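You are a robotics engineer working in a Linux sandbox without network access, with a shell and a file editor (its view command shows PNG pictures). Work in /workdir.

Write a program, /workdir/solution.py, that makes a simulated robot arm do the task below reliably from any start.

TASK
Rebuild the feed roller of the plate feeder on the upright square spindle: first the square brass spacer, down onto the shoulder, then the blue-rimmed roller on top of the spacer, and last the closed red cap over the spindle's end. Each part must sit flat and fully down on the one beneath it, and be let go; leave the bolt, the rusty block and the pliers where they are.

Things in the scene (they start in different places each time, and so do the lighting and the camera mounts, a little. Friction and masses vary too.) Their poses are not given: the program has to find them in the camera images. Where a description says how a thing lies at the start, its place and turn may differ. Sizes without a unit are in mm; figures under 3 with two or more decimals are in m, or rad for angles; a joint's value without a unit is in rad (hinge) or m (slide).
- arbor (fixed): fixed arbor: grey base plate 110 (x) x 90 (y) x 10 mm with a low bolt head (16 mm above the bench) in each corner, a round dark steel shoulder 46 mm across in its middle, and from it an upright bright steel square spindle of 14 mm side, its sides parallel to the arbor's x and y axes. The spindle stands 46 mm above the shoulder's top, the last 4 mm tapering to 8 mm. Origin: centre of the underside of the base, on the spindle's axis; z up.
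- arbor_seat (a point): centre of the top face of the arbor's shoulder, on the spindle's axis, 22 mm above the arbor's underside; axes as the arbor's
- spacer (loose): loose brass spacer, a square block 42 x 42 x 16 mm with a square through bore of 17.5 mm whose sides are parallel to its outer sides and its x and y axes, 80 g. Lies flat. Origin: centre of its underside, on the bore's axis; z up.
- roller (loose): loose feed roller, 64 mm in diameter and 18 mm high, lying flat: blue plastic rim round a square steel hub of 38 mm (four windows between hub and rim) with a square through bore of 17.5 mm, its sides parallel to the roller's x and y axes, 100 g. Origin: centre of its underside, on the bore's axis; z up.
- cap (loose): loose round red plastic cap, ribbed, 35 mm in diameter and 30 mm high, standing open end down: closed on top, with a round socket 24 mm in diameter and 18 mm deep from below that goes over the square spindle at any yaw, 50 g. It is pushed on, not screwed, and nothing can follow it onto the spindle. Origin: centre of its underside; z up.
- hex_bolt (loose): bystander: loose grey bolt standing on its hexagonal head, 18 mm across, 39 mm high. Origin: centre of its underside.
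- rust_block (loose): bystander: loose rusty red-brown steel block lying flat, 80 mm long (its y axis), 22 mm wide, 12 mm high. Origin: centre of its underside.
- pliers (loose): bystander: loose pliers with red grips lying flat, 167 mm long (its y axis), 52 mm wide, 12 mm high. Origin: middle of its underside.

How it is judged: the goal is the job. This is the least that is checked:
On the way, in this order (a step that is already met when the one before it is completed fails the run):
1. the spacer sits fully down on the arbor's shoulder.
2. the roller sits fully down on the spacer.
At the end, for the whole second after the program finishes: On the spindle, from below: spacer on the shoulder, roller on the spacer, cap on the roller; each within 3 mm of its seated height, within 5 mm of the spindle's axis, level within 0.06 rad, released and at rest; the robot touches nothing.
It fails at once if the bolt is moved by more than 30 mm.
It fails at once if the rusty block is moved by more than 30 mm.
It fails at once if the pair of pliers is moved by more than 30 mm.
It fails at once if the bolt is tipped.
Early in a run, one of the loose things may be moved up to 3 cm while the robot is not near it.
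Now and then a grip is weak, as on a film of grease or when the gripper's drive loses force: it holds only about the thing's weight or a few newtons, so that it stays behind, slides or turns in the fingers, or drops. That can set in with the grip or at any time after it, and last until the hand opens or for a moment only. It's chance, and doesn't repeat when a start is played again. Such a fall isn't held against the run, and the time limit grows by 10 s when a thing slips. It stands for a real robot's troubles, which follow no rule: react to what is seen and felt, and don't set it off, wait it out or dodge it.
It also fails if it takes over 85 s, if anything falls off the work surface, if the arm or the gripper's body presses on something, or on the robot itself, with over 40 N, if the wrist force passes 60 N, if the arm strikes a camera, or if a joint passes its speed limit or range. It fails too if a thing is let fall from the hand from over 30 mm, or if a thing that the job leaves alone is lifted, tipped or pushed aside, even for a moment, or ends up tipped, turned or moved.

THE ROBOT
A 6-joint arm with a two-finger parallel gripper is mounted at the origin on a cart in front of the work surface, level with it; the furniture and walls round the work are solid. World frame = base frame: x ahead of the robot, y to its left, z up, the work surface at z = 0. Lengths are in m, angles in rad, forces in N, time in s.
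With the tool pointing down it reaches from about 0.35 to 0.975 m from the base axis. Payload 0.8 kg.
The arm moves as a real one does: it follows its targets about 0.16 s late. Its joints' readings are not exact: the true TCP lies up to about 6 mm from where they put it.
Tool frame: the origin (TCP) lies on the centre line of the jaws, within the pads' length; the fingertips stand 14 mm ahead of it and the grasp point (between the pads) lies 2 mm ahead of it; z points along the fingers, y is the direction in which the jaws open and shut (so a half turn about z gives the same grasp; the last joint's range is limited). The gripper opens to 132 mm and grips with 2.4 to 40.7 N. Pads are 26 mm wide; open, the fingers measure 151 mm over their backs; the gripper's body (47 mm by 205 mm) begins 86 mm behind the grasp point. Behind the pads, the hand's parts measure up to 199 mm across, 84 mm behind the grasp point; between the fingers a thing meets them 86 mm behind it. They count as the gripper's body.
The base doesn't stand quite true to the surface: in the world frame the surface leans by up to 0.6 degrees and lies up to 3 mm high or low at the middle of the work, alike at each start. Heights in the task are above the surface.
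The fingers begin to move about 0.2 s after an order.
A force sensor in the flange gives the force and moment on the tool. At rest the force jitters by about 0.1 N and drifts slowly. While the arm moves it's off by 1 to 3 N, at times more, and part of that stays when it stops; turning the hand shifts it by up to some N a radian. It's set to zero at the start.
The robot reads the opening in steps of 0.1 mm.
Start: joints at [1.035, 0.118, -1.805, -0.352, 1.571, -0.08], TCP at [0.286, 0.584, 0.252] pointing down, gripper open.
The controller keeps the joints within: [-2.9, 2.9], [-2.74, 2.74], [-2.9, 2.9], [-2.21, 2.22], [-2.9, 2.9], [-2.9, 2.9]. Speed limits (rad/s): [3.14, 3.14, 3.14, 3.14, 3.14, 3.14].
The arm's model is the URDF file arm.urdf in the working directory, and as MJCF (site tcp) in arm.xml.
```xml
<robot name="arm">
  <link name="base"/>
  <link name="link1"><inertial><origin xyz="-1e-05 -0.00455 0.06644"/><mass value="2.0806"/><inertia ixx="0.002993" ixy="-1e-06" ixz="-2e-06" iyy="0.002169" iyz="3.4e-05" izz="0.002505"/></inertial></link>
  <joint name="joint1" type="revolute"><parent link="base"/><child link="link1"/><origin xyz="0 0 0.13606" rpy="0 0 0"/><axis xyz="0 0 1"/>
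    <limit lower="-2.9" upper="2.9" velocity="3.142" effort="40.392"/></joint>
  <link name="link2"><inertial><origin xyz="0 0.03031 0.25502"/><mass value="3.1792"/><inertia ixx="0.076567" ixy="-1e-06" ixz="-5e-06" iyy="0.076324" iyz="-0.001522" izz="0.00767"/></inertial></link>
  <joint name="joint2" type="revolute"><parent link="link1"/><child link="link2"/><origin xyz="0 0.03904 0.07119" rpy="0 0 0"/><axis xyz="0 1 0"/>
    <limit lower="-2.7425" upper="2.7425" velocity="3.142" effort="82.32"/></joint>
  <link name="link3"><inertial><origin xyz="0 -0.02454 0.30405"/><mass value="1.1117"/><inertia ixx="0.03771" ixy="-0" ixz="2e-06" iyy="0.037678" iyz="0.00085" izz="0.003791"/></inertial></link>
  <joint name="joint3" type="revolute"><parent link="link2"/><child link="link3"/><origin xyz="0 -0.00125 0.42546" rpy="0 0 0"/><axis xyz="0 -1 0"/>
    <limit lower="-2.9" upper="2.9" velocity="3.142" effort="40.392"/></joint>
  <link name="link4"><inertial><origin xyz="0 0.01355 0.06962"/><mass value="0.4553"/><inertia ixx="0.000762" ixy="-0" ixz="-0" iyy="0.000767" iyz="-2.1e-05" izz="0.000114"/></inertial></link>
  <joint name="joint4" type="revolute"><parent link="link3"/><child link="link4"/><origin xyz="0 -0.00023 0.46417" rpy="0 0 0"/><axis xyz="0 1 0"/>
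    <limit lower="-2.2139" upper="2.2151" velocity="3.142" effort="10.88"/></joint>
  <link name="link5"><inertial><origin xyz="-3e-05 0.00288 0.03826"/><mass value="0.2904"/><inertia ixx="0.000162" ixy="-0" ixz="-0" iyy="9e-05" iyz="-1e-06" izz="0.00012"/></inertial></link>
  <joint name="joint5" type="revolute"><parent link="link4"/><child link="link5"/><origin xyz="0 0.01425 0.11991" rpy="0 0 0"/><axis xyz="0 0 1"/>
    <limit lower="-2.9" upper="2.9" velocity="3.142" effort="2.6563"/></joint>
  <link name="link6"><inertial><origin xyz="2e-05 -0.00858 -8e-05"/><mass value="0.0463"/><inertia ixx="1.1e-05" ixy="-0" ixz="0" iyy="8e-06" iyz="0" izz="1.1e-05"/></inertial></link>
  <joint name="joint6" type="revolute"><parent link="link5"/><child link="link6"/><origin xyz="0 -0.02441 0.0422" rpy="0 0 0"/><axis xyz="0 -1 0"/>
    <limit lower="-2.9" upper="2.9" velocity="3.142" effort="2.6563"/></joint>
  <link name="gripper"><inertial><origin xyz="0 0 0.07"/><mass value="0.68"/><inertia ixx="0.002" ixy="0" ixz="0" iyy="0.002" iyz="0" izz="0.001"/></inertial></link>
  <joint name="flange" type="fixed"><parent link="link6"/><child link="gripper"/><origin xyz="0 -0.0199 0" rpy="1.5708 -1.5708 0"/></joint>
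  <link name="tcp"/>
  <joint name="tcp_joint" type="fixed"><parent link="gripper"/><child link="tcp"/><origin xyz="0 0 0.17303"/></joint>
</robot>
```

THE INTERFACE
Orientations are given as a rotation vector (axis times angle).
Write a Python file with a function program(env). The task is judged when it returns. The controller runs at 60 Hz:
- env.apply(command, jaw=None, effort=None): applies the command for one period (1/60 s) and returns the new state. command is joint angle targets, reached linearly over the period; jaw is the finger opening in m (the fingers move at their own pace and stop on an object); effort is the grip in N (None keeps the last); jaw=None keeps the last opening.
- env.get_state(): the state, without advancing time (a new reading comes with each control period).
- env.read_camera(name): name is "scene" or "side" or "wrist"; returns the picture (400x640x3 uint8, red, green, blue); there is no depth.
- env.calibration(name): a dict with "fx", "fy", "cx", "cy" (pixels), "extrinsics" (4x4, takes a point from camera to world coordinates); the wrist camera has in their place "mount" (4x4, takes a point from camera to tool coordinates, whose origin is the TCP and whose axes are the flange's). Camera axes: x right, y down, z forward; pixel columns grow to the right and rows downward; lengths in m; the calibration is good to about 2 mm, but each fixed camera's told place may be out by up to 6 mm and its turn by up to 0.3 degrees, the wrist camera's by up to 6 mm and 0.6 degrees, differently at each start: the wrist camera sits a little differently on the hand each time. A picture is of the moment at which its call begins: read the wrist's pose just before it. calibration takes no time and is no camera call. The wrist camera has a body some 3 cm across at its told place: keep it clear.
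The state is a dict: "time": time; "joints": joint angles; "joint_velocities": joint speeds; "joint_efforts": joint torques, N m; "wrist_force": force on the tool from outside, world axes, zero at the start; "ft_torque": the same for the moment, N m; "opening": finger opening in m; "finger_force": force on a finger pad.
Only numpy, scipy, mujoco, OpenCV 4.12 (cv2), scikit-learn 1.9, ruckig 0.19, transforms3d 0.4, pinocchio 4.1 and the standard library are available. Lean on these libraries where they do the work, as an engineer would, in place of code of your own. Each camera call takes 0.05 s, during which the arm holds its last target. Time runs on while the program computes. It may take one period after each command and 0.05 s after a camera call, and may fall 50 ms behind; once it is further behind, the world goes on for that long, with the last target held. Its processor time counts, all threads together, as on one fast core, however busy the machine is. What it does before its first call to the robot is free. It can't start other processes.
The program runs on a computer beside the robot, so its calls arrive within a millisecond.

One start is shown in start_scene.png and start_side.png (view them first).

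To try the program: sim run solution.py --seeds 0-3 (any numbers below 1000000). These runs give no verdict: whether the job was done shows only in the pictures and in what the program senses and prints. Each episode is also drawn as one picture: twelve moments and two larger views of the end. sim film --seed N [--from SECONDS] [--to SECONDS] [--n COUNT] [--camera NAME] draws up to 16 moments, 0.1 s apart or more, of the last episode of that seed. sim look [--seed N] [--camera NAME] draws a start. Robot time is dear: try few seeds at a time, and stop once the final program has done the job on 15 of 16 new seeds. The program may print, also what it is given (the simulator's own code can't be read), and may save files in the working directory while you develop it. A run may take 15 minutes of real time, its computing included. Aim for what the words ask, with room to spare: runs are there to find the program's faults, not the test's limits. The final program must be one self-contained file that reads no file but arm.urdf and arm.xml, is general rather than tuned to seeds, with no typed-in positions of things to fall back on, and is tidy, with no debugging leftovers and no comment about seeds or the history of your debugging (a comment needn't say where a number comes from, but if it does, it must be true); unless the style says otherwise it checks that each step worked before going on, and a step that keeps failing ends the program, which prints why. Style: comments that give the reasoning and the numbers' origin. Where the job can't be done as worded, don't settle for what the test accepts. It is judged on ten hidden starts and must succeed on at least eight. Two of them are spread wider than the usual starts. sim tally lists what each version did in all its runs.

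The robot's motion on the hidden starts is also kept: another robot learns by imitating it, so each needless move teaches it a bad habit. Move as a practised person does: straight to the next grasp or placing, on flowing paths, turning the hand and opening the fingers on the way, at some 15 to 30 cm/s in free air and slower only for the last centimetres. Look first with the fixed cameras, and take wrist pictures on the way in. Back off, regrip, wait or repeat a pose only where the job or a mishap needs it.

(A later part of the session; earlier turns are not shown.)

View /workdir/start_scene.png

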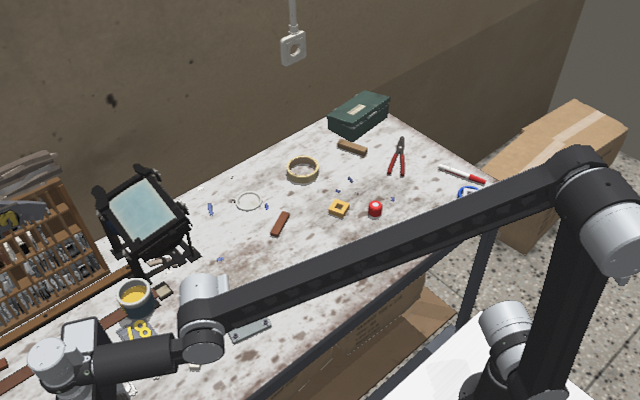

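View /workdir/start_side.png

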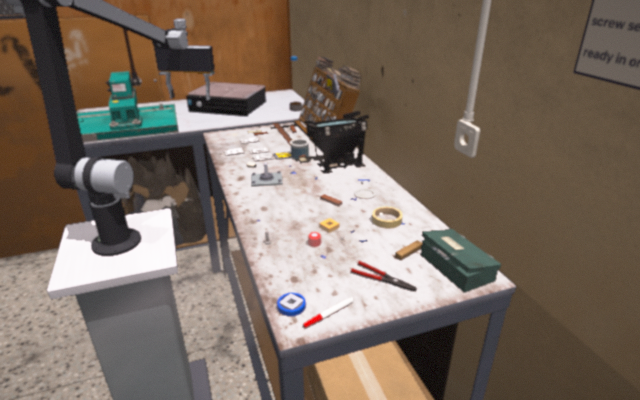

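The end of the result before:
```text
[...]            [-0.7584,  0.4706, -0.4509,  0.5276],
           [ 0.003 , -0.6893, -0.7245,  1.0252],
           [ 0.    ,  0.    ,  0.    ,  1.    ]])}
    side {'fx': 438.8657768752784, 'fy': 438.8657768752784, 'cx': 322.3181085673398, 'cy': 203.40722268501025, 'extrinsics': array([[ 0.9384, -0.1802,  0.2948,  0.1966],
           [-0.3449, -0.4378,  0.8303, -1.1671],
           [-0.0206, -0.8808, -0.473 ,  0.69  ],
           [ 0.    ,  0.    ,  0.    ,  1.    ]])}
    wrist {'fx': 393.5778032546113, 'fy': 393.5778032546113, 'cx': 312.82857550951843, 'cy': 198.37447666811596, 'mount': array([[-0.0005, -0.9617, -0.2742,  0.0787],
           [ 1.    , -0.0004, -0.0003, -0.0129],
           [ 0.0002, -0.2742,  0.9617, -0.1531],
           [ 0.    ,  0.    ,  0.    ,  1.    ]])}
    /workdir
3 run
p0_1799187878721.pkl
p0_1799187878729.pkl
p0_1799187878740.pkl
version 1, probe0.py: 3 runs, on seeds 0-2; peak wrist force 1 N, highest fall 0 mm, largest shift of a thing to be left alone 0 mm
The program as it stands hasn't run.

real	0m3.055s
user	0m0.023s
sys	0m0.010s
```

```bash
cd /workdir; cat > rect.py <<E
import pickle,glob,cv2,numpy as np
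def rect(img,cal,z=0.0,res=0.002):
    ys=np.arange(0.7,-0.7,-res); xs=np.arange(1.0,0.2,-res)
    X,Y=np.meshgrid(xs,ys,indexing='ij'); P=np.stack([X,Y,np.full_like(X,z)],-1)
    T=cal['extrinsics']; c=(P-T[:3,3])@T[:3,:3]
    u=cal['fx']*c[...,0]/c[...,2]+cal['cx']; v=cal['fy']*c[...,1]/c[...,2]+cal['cy']
    o=cv2.remap(img,u.astype('f4'),v.astype('f4'),cv2.INTER_CUBIC)
    for x in np.arange(.3,1,.1):
        for y in np.arange(-.6,.7,.1):
            cv2.circle(o,(int(round((0.7-y)/res)),int(round((1-x)/res))),1,(0,255,0),-1)
    cv2.circle(o,(350,250),4,(0,255,0),1)
    return o
rows=[]
for f in sorted(glob.glob('data/p0*')):
    d=pickle.load(open(f,'rb'))
    rows.append(np.hstack([rect(d[c],d['cal_'+c]) for c in('scene','side')]))
cv2.imwrite('m1.png',np.vstack(rows)[...,::-1])
E
python rect.py
```

View /workdir/m1.png

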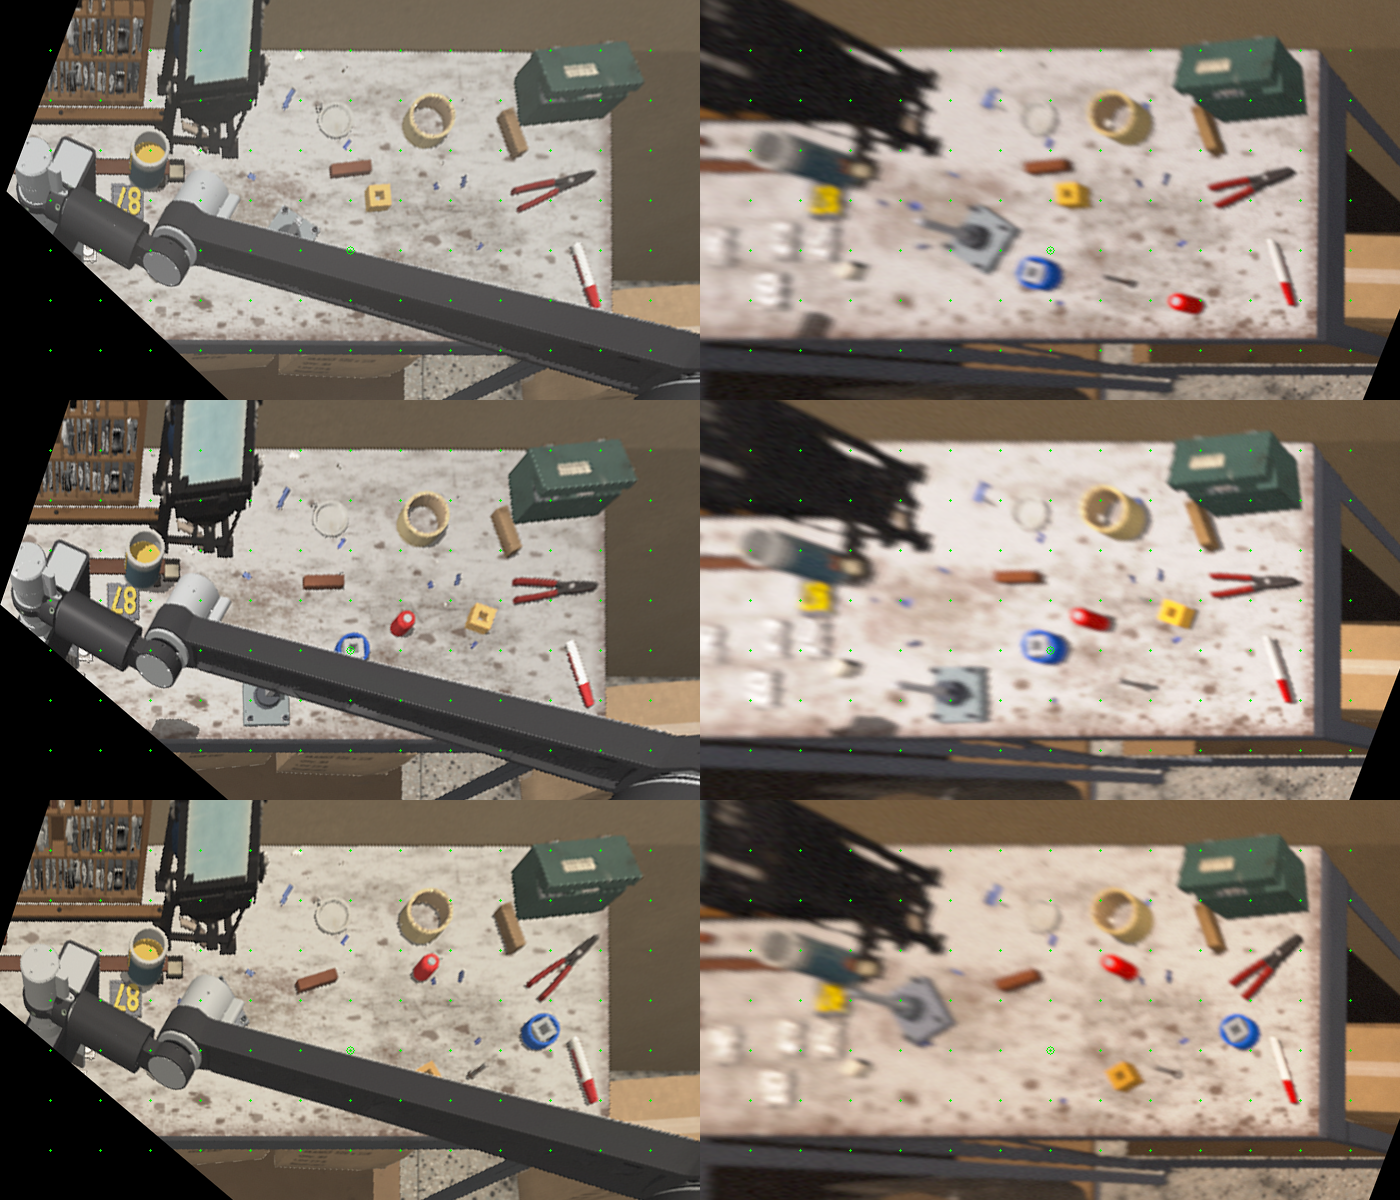

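```bash
cd /workdir; cat > kin.py <<E
import numpy as np, mujoco
from scipy.spatial.transform import Rotation as Rot
M=mujoco.MjModel.from_xml_path('arm.xml'); D=mujoco.MjData(M)
def fk(q):
    D.qpos[:]=q; mujoco.mj_kinematics(M,D); T=np.eye(4); T[:3,:3]=D.site_xmat[0].reshape(3,3); T[:3,3]=D.site_xpos[0]; return T
def down(yaw):
    c,s=np.cos(yaw),np.sin(yaw); return np.array([[c,s,0],[s,-c,0],[0,0,-1]])
def ik(p,q):
    q=q.copy(); R=down(p[3]); J=np.zeros((6,6))
    for _ in range(20):
        T=fk(q); e=np.r_[p[:3]-T[:3,3],Rot.from_matrix(R@T[:3,:3].T).as_rotvec()]
        if abs(e).max()<1e-6:break
        mujoco.mj_comPos(M,D); mujoco.mj_jacSite(M,D,J[:3],J[3:],0); q+=np.linalg.solve(J,e)
    return q
E
cat kin.py > probe1.py; cat >> probe1.py <<E
import pickle
def program(env):
    s=env.get_state(); q=np.array([1.035, 0.118, -1.805, -0.352, 1.571, -0.08]); T=fk(q); print(T)
    cur=np.r_[T[:3,3],np.arctan2(T[1,0],T[0,0])]
    log=[];pics=[]
    def step(p,jaw=None):
        nonlocal q
        q=ik(p,q); s=env.apply(q,jaw); log.append((p.copy(),q.copy(),s))
    def snap(tag):
        s=env.get_state(); pics.append((tag,s,env.read_camera('wrist')))
    def go(p,T,jaw=None,wait=0.7,mid=False,tag=''):
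        nonlocal cur
        p=np.array(p,float); n=int(T*60)
        for i in range(1,n+1):
            u=i/n; step(cur+(p-cur)*(10*u**3-15*u**4+6*u**5),jaw)
            if mid and i==n//2: snap('mid')
        for i in range(int(wait*60)): step(p)
        cur=p; snap(tag)
    snap('start')
    go([.525,.135,.18,0.2],2.5)
    go([.525,.135,.11,0.2],.8)
    go([.525,.135,.11,1.7],1.4,jaw=.09)
    go([.525,.135,.11,-1.3],2.4,jaw=.064,mid=True)
    go([.605,-.05,.10,-0.1],1.4,jaw=.042,mid=True)
    go([.605,-.05,.05,-0.1],.7,jaw=.07)
    go([.455,.015,.08,0.0],1.2,jaw=.09,mid=True)
    go([.39,-.29,.09,-.6],2,jaw=.06,mid=True)
    pickle.dump(dict(log=log,pics=pics,cal=env.calibration('wrist')),open('data/p1.pkl','wb'))
E
sim run probe1.py --seeds 0
cat > v1.py <<E
import pickle,cv2,numpy as np
from kin import *
d=pickle.load(open('data/p1.pkl','rb'))
ims=[p[2] for p in d['pics']][1:13]
cv2.imwrite('m1.png',np.vstack([np.hstack(ims[i:i+3]) for i in range(0,12,3)])[...,::-1])
np.set_printoptions(precision=2,suppress=True,linewidth=200)
for p,q,s in d['log'][::10]:
    T=fk(s['joints']); print('%.2f'%s['time'],p*[1e3,1e3,1e3,1],(T[:3,3]-p[:3])*1e3,(s['joints']-q)*1e3,s['wrist_force'],'%.1f'%(s['opening']*1e3))
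E
python v1.py; python -c "import matplotlib; print(matplotlib.__version__)"
```

View /workdir/m1.png

```text
seed 0: ran (19.95 s)
  peaks (forces smoothed over 0.04 s; joint_speed as a share of its limit): {'wrist_N': 1.72, 'joint_speed': 0.72}
  printed:
    [[ 4.40180774e-01  8.97909130e-01 -2.82409575e-04  2.86146124e-01]
     [ 8.97909155e-01 -4.40180809e-01 -6.95335906e-05  5.83518214e-01]
     [-1.86746121e-04 -2.22970793e-04 -9.99999958e-01  2.52255022e-01]
     [ 0.00000000e+00  0.00000000e+00  0.00000000e+00  1.00000000e+00]]
seed 0 drawn, picture: /workdir/pics/film_4_0.png
1 run
0.07 [286.15 583.52 252.25   1.11] [-6.83 -5.34 -9.66] [  3.34   0.01 -12.4   14.4    4.62  -0.15] [ 0.28 -0.17  0.03] 132.4
0.23 [286.99 581.94 252.     1.11] [-7.35 -3.11 -8.73] [ 5.7   2.08 -9.11 12.43  4.92 -1.02] [-0.67 -0.16 -0.36] 132.4
0.40 [291.4  573.65 250.67   1.09] [-10.54   5.55  -5.44] [16.95 10.8   5.3  10.35  4.67 -4.5 ] [-1.17  0.07 -0.31] 132.4
0.57 [301.23 555.19 247.69   1.06] [-9.8  18.14  5.16] [27.82 20.71 33.21  9.29  1.46 -8.06] [-0.22  0.68 -0.86] 132.4
0.73 [317.11 525.37 242.89   1.  ] [-14.14  26.71   5.23] [ 43.08  32.35  46.25  13.72   0.69 -11.04] [-0.71 -0.23 -0.73] 132.4
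0.90 [338.66 484.91 236.37   0.91] [-18.48  35.92   6.67] [ 61.17  40.04  56.01  15.33   0.43 -11.57] [-0.12 -0.47 -0.54] 132.4
1.07 [364.73 435.95 228.48   0.81] [-22.28  43.74   8.22] [79.81 41.42 59.09 16.66  0.34 -8.83] [ 0.67  1.09 -0.25] 132.4
1.23 [393.65 381.64 219.73   0.7 ] [-24.69  48.83   9.32] [95.38 34.98 53.9  17.45  0.1  -3.67] [ 1.47 -0.29 -0.73] 132.4
1.40 [423.41 325.76 210.73   0.59] [-25.45  50.57   9.78] [104.17  21.6   41.91  18.44  -0.22   1.61] [ 2.24  0.52 -0.93] 132.4
1.57 [451.91 272.24 202.11   0.48] [-24.44  48.63   9.56] [103.36   4.92  26.49  19.45  -0.93   6.12] [ 2.09 -1.58 -0.38] 132.4
1.73 [477.21 224.75 194.46   0.38] [-21.7   42.83   8.76] [92.47 -9.95 11.66 19.49 -3.25  6.18] [ 4.4  -1.29 -0.69] 132.4
1.90 [497.69 186.28 188.26   0.3 ] [-15.9  31.7  11.2] [ 68.29 -24.51   1.67  16.46  -4.93   4.35] [ 4.51 -2.84 -0.04] 132.4
2.07 [512.36 158.74 183.82   0.25] [-11.11  18.96   9.32] [ 41.48 -26.75  -4.88  13.07  -5.03   5.07] [ 4.4  -3.74 -0.79] 132.4
2.23 [521.02 142.47 181.2    0.22] [-8.17  5.81  4.56] [ 19.51 -22.16 -10.5    8.46 -14.96   3.35] [ 4.14 -4.02 -0.22] 132.4
2.40 [524.53 135.88 180.14   0.2 ] [-6.47  0.95 -1.25] [  6.53 -11.08 -11.42   4.8   -7.03   1.9 ] [ 4.14 -3.85 -1.22] 132.4
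2.57 [525.  135.  180.    0.2] [-1.61 -0.54 -0.26] [ 0.57 -3.42 -3.58  0.57 -2.72  1.01] [ 4.57 -4.03 -0.24] 132.4
2.73 [525.  135.  180.    0.2] [-0.65  0.03 -0.4 ] [ 0.37 -0.69 -1.32  0.19 -0.32  0.52] [ 4.29 -3.58 -0.82] 132.4
2.90 [525.  135.  180.    0.2] [-0.21  0.11 -0.17] [ 0.39 -0.08 -0.36  0.04 -0.31  0.26] [ 4.54 -3.9  -0.53] 132.4
3.07 [525.  135.  180.    0.2] [-0.11  0.21 -0.09] [ 0.39  0.04 -0.11  0.04  0.09  0.14] [ 4.36 -3.68 -0.48] 132.4
3.23 [525.  135.  180.    0.2] [-0.09  0.25 -0.06] [ 0.41  0.06 -0.03  0.05  0.16  0.06] [ 4.41 -3.87 -1.  ] 132.4
3.45 [525.   135.   176.59   0.2 ] [0.05 0.22 3.39] [ 0.4  -4.73  3.85  8.19 -0.04  0.04] [ 4.2  -3.78 -0.41] 132.4
3.62 [525.   135.   158.28   0.2 ] [ 3.41  0.86 19.61] [  0.47 -23.46  23.96  39.31   0.31   0.02] [ 3.8  -3.97 -0.8 ] 132.4
3.78 [525.   135.   131.72   0.2 ] [ 4.05  0.98 27.51] [  0.47 -38.41  30.83  61.04   0.39   0.02] [ 4.34 -4.28  0.25] 132.4
3.95 [525.   135.   113.41   0.2 ] [ 3.83  0.9  20.68] [  0.4  -30.32  22.58  46.48   0.36   0.03] [ 4.45 -3.36 -0.6 ] 132.4
4.12 [525.  135.  110.    0.2] [2.48 0.67 6.91] [ 0.36 -8.04  9.44 14.17  0.38  0.03] [ 4.82 -4.37 -0.51] 132.4
4.28 [525.  135.  110.    0.2] [1.47 0.53 2.1 ] [ 0.4  -1.07  3.52  1.75  0.39  0.03] [ 4.67 -3.75 -0.62] 132.4
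4.45 [525.  135.  110.    0.2] [0.69 0.42 0.94] [ 0.41 -0.41  1.43  0.08  0.39  0.03] [ 4.53 -3.53 -0.62] 132.4
4.62 [525.  135.  110.    0.2] [0.33 0.13 0.44] [-0.2  -0.26  0.55 -0.12  0.83  0.03] [ 4.25 -4.02 -0.46] 132.4
4.78 [525.  135.  110.    0.2] [ 0.16 -0.01  0.18] [-0.39 -0.12  0.19 -0.12  0.84  0.03] [ 4.27 -3.7  -0.55] 132.4
5.00 [525.   135.   110.     0.22] [ 0.1  -0.16  0.06] [-0.45 -0.04  0.05 -0.12  0.3  14.43] [ 4.27 -3.63 -0.23] 132.4
5.17 [525.   135.   110.     0.32] [ 0.09 -0.2   0.03] [-0.45 -0.01  0.02 -0.13  0.16 88.03] [ 3.78 -4.54 -0.5 ] 116.5
5.33 [525.   135.   110.     0.54] [ 0.09 -0.2   0.03] [ -0.45  -0.     0.01  -0.13   0.14 191.44] [ 3.85 -2.85 -0.56] 91.8
5.50 [525.   135.   110.     0.85] [ 0.09 -0.21  0.03] [ -0.46  -0.     0.01  -0.13   0.13 272.44] [ 2.23 -2.22 -0.43] 90.1
5.67 [525.   135.   110.     1.18] [ 0.09 -0.2   0.03] [ -0.46  -0.     0.01  -0.13   0.14 299.52] [ 2.2  -0.57  0.59] 90.0
5.83 [525.   135.   110.     1.46] [ 0.09 -0.2   0.03] [ -0.45  -0.     0.02  -0.13   0.13 253.12] [-0.32 -0.6  -0.55] 90.0
6.00 [525.   135.   110.     1.64] [ 0.09 -0.2   0.03] [ -0.44   0.     0.02  -0.12   0.13 163.73] [-1.58  0.45  0.26] 90.0
6.17 [525.  135.  110.    1.7] [ 0.09 -0.19  0.03] [-0.44 -0.    0.02 -0.13  0.18 62.39] [-3.93 -0.48  0.24] 90.0
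6.33 [525.  135.  110.    1.7] [ 0.09 -0.19  0.03] [-0.45 -0.    0.01 -0.13  0.17  6.5 ] [-3.91 -0.56 -0.19] 90.0
6.50 [525.  135.  110.    1.7] [ 0.09 -0.21  0.03] [-0.45 -0.    0.01 -0.12  0.11 -1.63] [-3.77 -0.27 -0.12] 90.0
6.67 [525.  135.  110.    1.7] [ 0.09 -0.21  0.03] [-0.46 -0.    0.01 -0.13  0.13 -1.84] [-3.92 -0.65 -0.26] 90.0
6.83 [525.  135.  110.    1.7] [ 0.11 -0.28  0.03] [-0.47 -0.    0.02 -0.13 -0.2  -1.84] [-4.36 -0.24 -0.06] 90.0
7.05 [525.  135.  110.    1.7] [ 0.1  -0.24  0.03] [-0.44 -0.    0.01 -0.13 -0.09 -1.02] [-3.93 -0.59 -0.07] 90.0
7.22 [525.   135.   110.     1.68] [ 0.1  -0.25  0.03] [ -0.44  -0.     0.02  -0.13  -0.14 -16.79] [-4.15 -0.29 -0.28] 89.3
7.38 [525.   135.   110.     1.61] [ 0.1  -0.27  0.03] [ -0.45  -0.01   0.02  -0.13  -0.16 -63.7 ] [-3.54 -0.71 -0.16] 66.6
7.55 [525.   135.   110.     1.45] [ 0.1  -0.28  0.03] [  -0.46   -0.      0.01   -0.13   -0.21 -131.79] [-2.9   0.03 -0.21] 64.0
7.72 [525.   135.   110.     1.22] [ 0.1  -0.27  0.03] [  -0.46   -0.      0.01   -0.13   -0.19 -205.79] [-2.03  0.3  -0.52] 64.0
7.88 [525.   135.   110.     0.91] [ 0.1  -0.26  0.03] [  -0.45   -0.      0.01   -0.13   -0.15 -272.89] [-0.67  0.18  0.47] 64.0
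8.05 [525.   135.   110.     0.55] [ 0.1  -0.25  0.03] [  -0.44   -0.      0.01   -0.13   -0.12 -323.38] [ 1.2  -0.01 -1.04] 64.0
8.27 [525.   135.   110.     0.16] [ 0.1  -0.27  0.03] [  -0.46   -0.      0.01   -0.13   -0.18 -237.71] [ 4.01 -2.35 -0.47] 64.0
8.43 [525.   135.   110.    -0.22] [ 0.09 -0.21  0.03] [  -0.45    0.      0.01   -0.13    0.11 -322.5 ] [ 4.01 -5.05 -0.22] 64.0
8.60 [525.   135.   110.    -0.57] [ 0.09 -0.23  0.03] [  -0.46   -0.      0.01   -0.13    0.06 -317.08] [ 5.47 -7.31 -0.77] 64.0
8.77 [525.   135.   110.    -0.87] [ 0.09 -0.2   0.03] [  -0.46   -0.      0.01   -0.13    0.17 -264.87] [ 5.84 -8.86 -0.62] 64.0
8.93 [525.   135.   110.    -1.09] [ 0.09 -0.2   0.03] [  -0.45    0.      0.02   -0.14    0.12 -199.25] [  2.49 -10.52  -0.13] 64.0
9.10 [525.   135.   110.    -1.23] [ 0.09 -0.19  0.03] [  -0.45   -0.      0.01   -0.13    0.2  -125.13] [  2.57 -11.46  -0.4 ] 64.0
9.27 [525.   135.   110.    -1.29] [ 0.09 -0.2   0.03] [ -0.45   0.     0.01  -0.14   0.15 -55.94] [  2.8  -11.98   0.04] 64.0
9.43 [525.  135.  110.   -1.3] [ 0.09 -0.21  0.03] [-0.46  0.    0.01 -0.14  0.12 -9.48] [  1.97 -12.35  -0.25] 64.0
9.60 [525.  135.  110.   -1.3] [ 0.09 -0.21  0.03] [-0.46  0.    0.01 -0.13  0.12  1.79] [  2.02 -12.48  -0.24] 64.0
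9.77 [525.  135.  110.   -1.3] [ 0.09 -0.2   0.03] [-0.45  0.    0.01 -0.14  0.13  2.26] [  1.58 -12.41  -0.26] 64.0
9.93 [525.  135.  110.   -1.3] [ 0.09 -0.2   0.03] [-0.45 -0.    0.01 -0.14  0.16  2.25] [  1.66 -12.4   -0.53] 64.0
10.10 [525.  135.  110.   -1.3] [ 0.09 -0.19  0.03] [-0.45  0.    0.01 -0.13  0.16  1.06] [  1.8  -12.66  -0.24] 64.0
10.32 [525.41 134.06 109.95  -1.29] [-0.31  0.68  0.08] [ 1.39 -0.46 -0.33 -0.02 -0.14  8.07] [  1.83 -12.79  -0.42] 64.0
10.48 [529.78 123.94 109.4   -1.23] [-4.67 10.85  0.15] [20.77 -4.57 -4.25  0.92  0.83 71.59] [  2.42 -12.07  -0.1 ] 54.3
10.65 [540.4   99.38 108.07  -1.07] [-14.62  31.55  -1.96] [ 55.78 -12.5  -16.22   3.1   12.59 175.28] [  2.94 -10.89   0.5 ] 42.4
10.82 [556.16  62.95 106.11  -0.83] [-22.23  41.67  -4.97] [ 73.91 -22.56 -32.92   4.15  10.49 264.61] [  2.3  -11.43  -0.71] 42.0
11.03 [573.84  22.05 103.89  -0.57] [-19.26  34.39  -4.51] [ 59.56 -25.3  -36.5    1.61   1.85 237.25] [  4.45 -10.38   0.04] 42.0
11.20 [589.6  -14.38 101.93  -0.33] [-20.37  36.65  -4.62] [ 59.41 -31.32 -44.76   0.05   2.52 260.59] [ 3.62 -7.09 -1.25] 42.0
11.37 [600.22 -38.94 100.6   -0.17] [-15.8   27.23  -4.76] [ 41.4  -24.34 -38.46  -2.47   2.23 179.37] [ 4.75 -7.45 -0.46] 42.0
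11.53 [604.59 -49.06 100.05  -0.11] [-10.    13.    -5.16] [ 19.25 -11.36 -24.73  -3.83  -1.15  78.01] [ 4.92 -6.21 -0.4 ] 42.0
11.70 [605.  -50.  100.   -0.1] [-6.56  3.71 -5.77] [  5.62  -1.85 -14.26  -2.3   -3.66   9.41] [ 4.86 -5.89 -0.62] 42.0
11.87 [605.  -50.  100.   -0.1] [-3.05  1.51 -3.08] [ 2.16 -0.11 -6.6  -1.39 -1.47 -2.26] [ 4.36 -5.74 -0.53] 42.0
12.03 [605.  -50.  100.   -0.1] [-1.14  0.66 -1.13] [ 1.03 -0.08 -2.46 -0.47 -0.75 -2.59] [ 5.02 -5.88 -0.9 ] 42.0
12.20 [605.  -50.  100.   -0.1] [-0.37  0.2  -0.35] [ 0.35 -0.08 -0.85 -0.24 -0.38 -2.14] [ 5.12 -5.51 -0.47] 42.0
12.42 [605.   -50.    99.99  -0.1 ] [-0.1  -0.03 -0.05] [-0.03 -0.09 -0.22 -0.05 -0.13 -0.86] [ 4.55 -5.3  -0.87] 42.0
12.58 [605.   -50.    94.18  -0.1 ] [ 0.1  -0.04  5.44] [-0.05 -9.42  3.78 13.47  0.04 -0.44] [ 5.1  -5.17 -0.32] 42.0
12.75 [605.  -50.   75.   -0.1] [ 2.88 -0.5  18.89] [ -0.05 -29.67  14.48  39.04   0.07  -0.23] [ 4.22 -5.66  0.7 ] 63.7
12.92 [605.   -50.    55.82  -0.1 ] [ 4.02 -0.7  20.36] [ -0.09 -32.3   15.28  40.98   0.17  -0.11] [ 5.04 -6.08 -0.49] 69.8
13.08 [605.   -50.    50.01  -0.1 ] [ 0.79 -0.18  6.55] [ -0.12 -11.57   4.79  16.85   0.11  -0.05] [ 5.63 -5.35 -0.12] 69.9
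13.25 [605.  -50.   50.   -0.1] [ 0.57 -0.13  1.22] [-0.08 -1.44  1.58  2.46  0.07 -0.03] [ 4.89 -5.65 -0.27] 69.9
13.42 [605.  -50.   50.   -0.1] [ 0.52 -0.12  0.67] [-0.07 -0.45  0.87  0.12  0.04 -0.01] [ 4.67 -5.54 -0.21] 69.9
13.58 [605.  -50.   50.   -0.1] [ 0.26 -0.08  0.36] [-0.07 -0.29  0.36 -0.1   0.04 -0.01] [ 4.72 -5.44 -0.1 ] 69.9
13.75 [605.  -50.   50.   -0.1] [ 0.11 -0.05  0.16] [-0.07 -0.15  0.12 -0.09  0.05 -0.01] [ 4.53 -5.66 -0.2 ] 69.9
13.97 [603.81 -49.49  50.24  -0.1 ] [ 1.21 -0.57 -0.18] [-0.6   2.64  3.07  0.23  0.02  0.27] [ 4.63 -5.75 -0.09] 69.9
14.13 [591.59 -44.19  52.68  -0.09] [ 9.82 -5.26 -5.18] [-6.11 29.67 27.53  2.86  0.29  3.04] [ 5.67 -5.47 -0.64] 79.8
14.30 [563.72 -32.11  58.26  -0.07] [ 22.83 -12.39  -8.07] [-14.85  62.24  60.07   3.3   -0.73   5.27] [ 5.65 -5.39 -0.34] 89.7
14.52 [526.1  -15.81  65.78  -0.05] [ 22.17 -11.36  -6.25] [-15.21  60.53  54.99  -1.87  -0.47   3.71] [ 4.55 -4.7   0.26] 90.0
14.68 [489.63  -0.01  73.07  -0.02] [ 31.57 -10.26  -6.51] [-17.91  84.9   71.31 -14.7   11.18   2.3 ] [ 5.13 -4.88 -0.24] 90.0
14.85 [464.68  10.81  78.06  -0.01] [23.56 -9.27 -4.9 ] [-14.73  68.57  51.54 -17.92  -0.01   0.2 ] [ 4.26 -5.23 -1.  ] 90.0
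15.02 [455.45  14.8   79.91  -0.  ] [10.07  0.07 -2.07] [  1.49  30.62  20.89 -11.45   0.9   -0.81] [ 4.08 -5.31 -1.09] 90.0
15.18 [455.  15.  80.   0.] [ 1.8   0.47 -0.34] [ 3.78  5.71  3.5  -3.43 -5.05 -0.48] [ 4.71 -4.97 -0.33] 90.0
15.35 [455.  15.  80.   0.] [ 0.52  3.28 -0.01] [ 3.74  1.14  0.67 -1.08  7.47 -0.14] [ 5.   -5.23 -0.45] 90.0
15.52 [455.  15.  80.   0.] [ 0.18  2.08 -0.01] [ 3.06  0.46  0.25 -0.45  3.24 -0.21] [ 4.45 -5.27 -0.46] 90.0
15.68 [455.  15.  80.   0.] [ 0.08  0.93 -0.01] [ 1.34  0.21  0.11 -0.21  1.52  0.02] [ 5.64 -4.8  -0.6 ] 90.0
15.90 [454.99  14.95  80.    -0.  ] [0.05 0.21 0.  ] [ 0.17  0.09  0.05 -0.09  0.62  0.06] [ 5.1  -4.74 -0.63] 90.0
16.07 [454.3   11.73  80.11  -0.01] [ 0.64  2.98 -0.08] [ 6.23  2.02  1.54 -0.53  0.96  0.92] [ 5.22 -4.81 -0.73] 89.3
16.23 [451.64  -0.77  80.52  -0.03] [ 2.28 10.89 -0.34] [24.33  7.07  5.24 -1.85  0.57  4.07] [ 4.97 -4.57 -0.56] 63.9
16.40 [446.44 -25.14  81.32  -0.08] [ 4.56 21.24 -0.66] [48.35 11.91  8.38 -3.56  0.52  7.14] [ 4.08 -5.32 -0.26] 60.1
16.57 [438.86 -60.72  82.48  -0.15] [ 6.87 31.25 -0.95] [72.23 12.34  7.61 -4.85  0.39 11.11] [ 4.8  -4.7  -0.36] 60.1
16.73 [ 429.55 -104.44   83.92   -0.23] [ 8.72 38.83 -1.16] [90.13  6.03  1.44 -4.84  0.12 13.95] [ 5.29 -4.4   0.06] 60.1
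16.95 [ 419.46 -151.77   85.47   -0.33] [ 5.09 29.21 -2.02] [66.11 -5.48 -9.92 -2.65 -2.2  10.1 ] [ 5.27 -7.43 -0.64] 60.1
17.12 [ 409.7  -197.54   86.97   -0.42] [ 3.37 39.36 -4.08] [ 79.13 -21.89 -28.69  -1.41   2.36  10.43] [ 5.73 -5.47  0.48] 60.1
17.28 [ 401.33 -236.85   88.26   -0.5 ] [ 2.74 37.67 -3.58] [ 75.16 -29.91 -35.55  -1.51  -7.91   5.39] [ 4.53 -7.01 -0.15] 60.1
17.45 [ 395.13 -265.93   89.21   -0.55] [-1.74 24.87 -3.19] [ 41.85 -28.7  -34.13  -1.28  -5.84   2.47] [ 4.36 -8.81 -1.43] 60.1
17.62 [ 391.48 -283.07   89.77   -0.59] [-3.75 15.42 -2.84] [ 20.58 -21.78 -27.02  -0.71  -3.13   2.16] [ 5.14 -7.86 -0.94] 60.1
17.78 [ 390.12 -289.45   89.98   -0.6 ] [-2.8   5.28 -0.93] [  6.15 -10.49 -12.38  -0.81  -4.39   0.78] [ 4.58 -8.62 -0.15] 60.1
17.95 [ 390.  -290.    90.    -0.6] [-1.71  0.6  -0.49] [ 0.08 -2.7  -3.65 -0.03 -3.51  0.68] [ 4.72 -8.27 -0.22] 60.1
18.12 [ 390.  -290.    90.    -0.6] [-0.57  0.24 -0.32] [ 0.   -0.52 -1.15  0.07 -0.98  0.46] [ 5.01 -8.48 -0.27] 60.1
18.28 [ 390.  -290.    90.    -0.6] [-0.23  0.08 -0.18] [ 0.01 -0.05 -0.39  0.06 -0.45  0.17] [ 5.05 -8.66 -0.65] 60.1
18.45 [ 390.  -290.    90.    -0.6] [-0.08  0.04 -0.09] [ 0.02  0.03 -0.14  0.06 -0.16  0.18] [ 4.54 -8.92 -0.39] 60.1
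Traceback (most recent call last):
  File "<string>", line 1, in <module>
    import matplotlib; print(matplotlib.__version__)
    ^^^^^^^^^^^^^^^^^
ModuleNotFoundError: No module named 'matplotlib'
```

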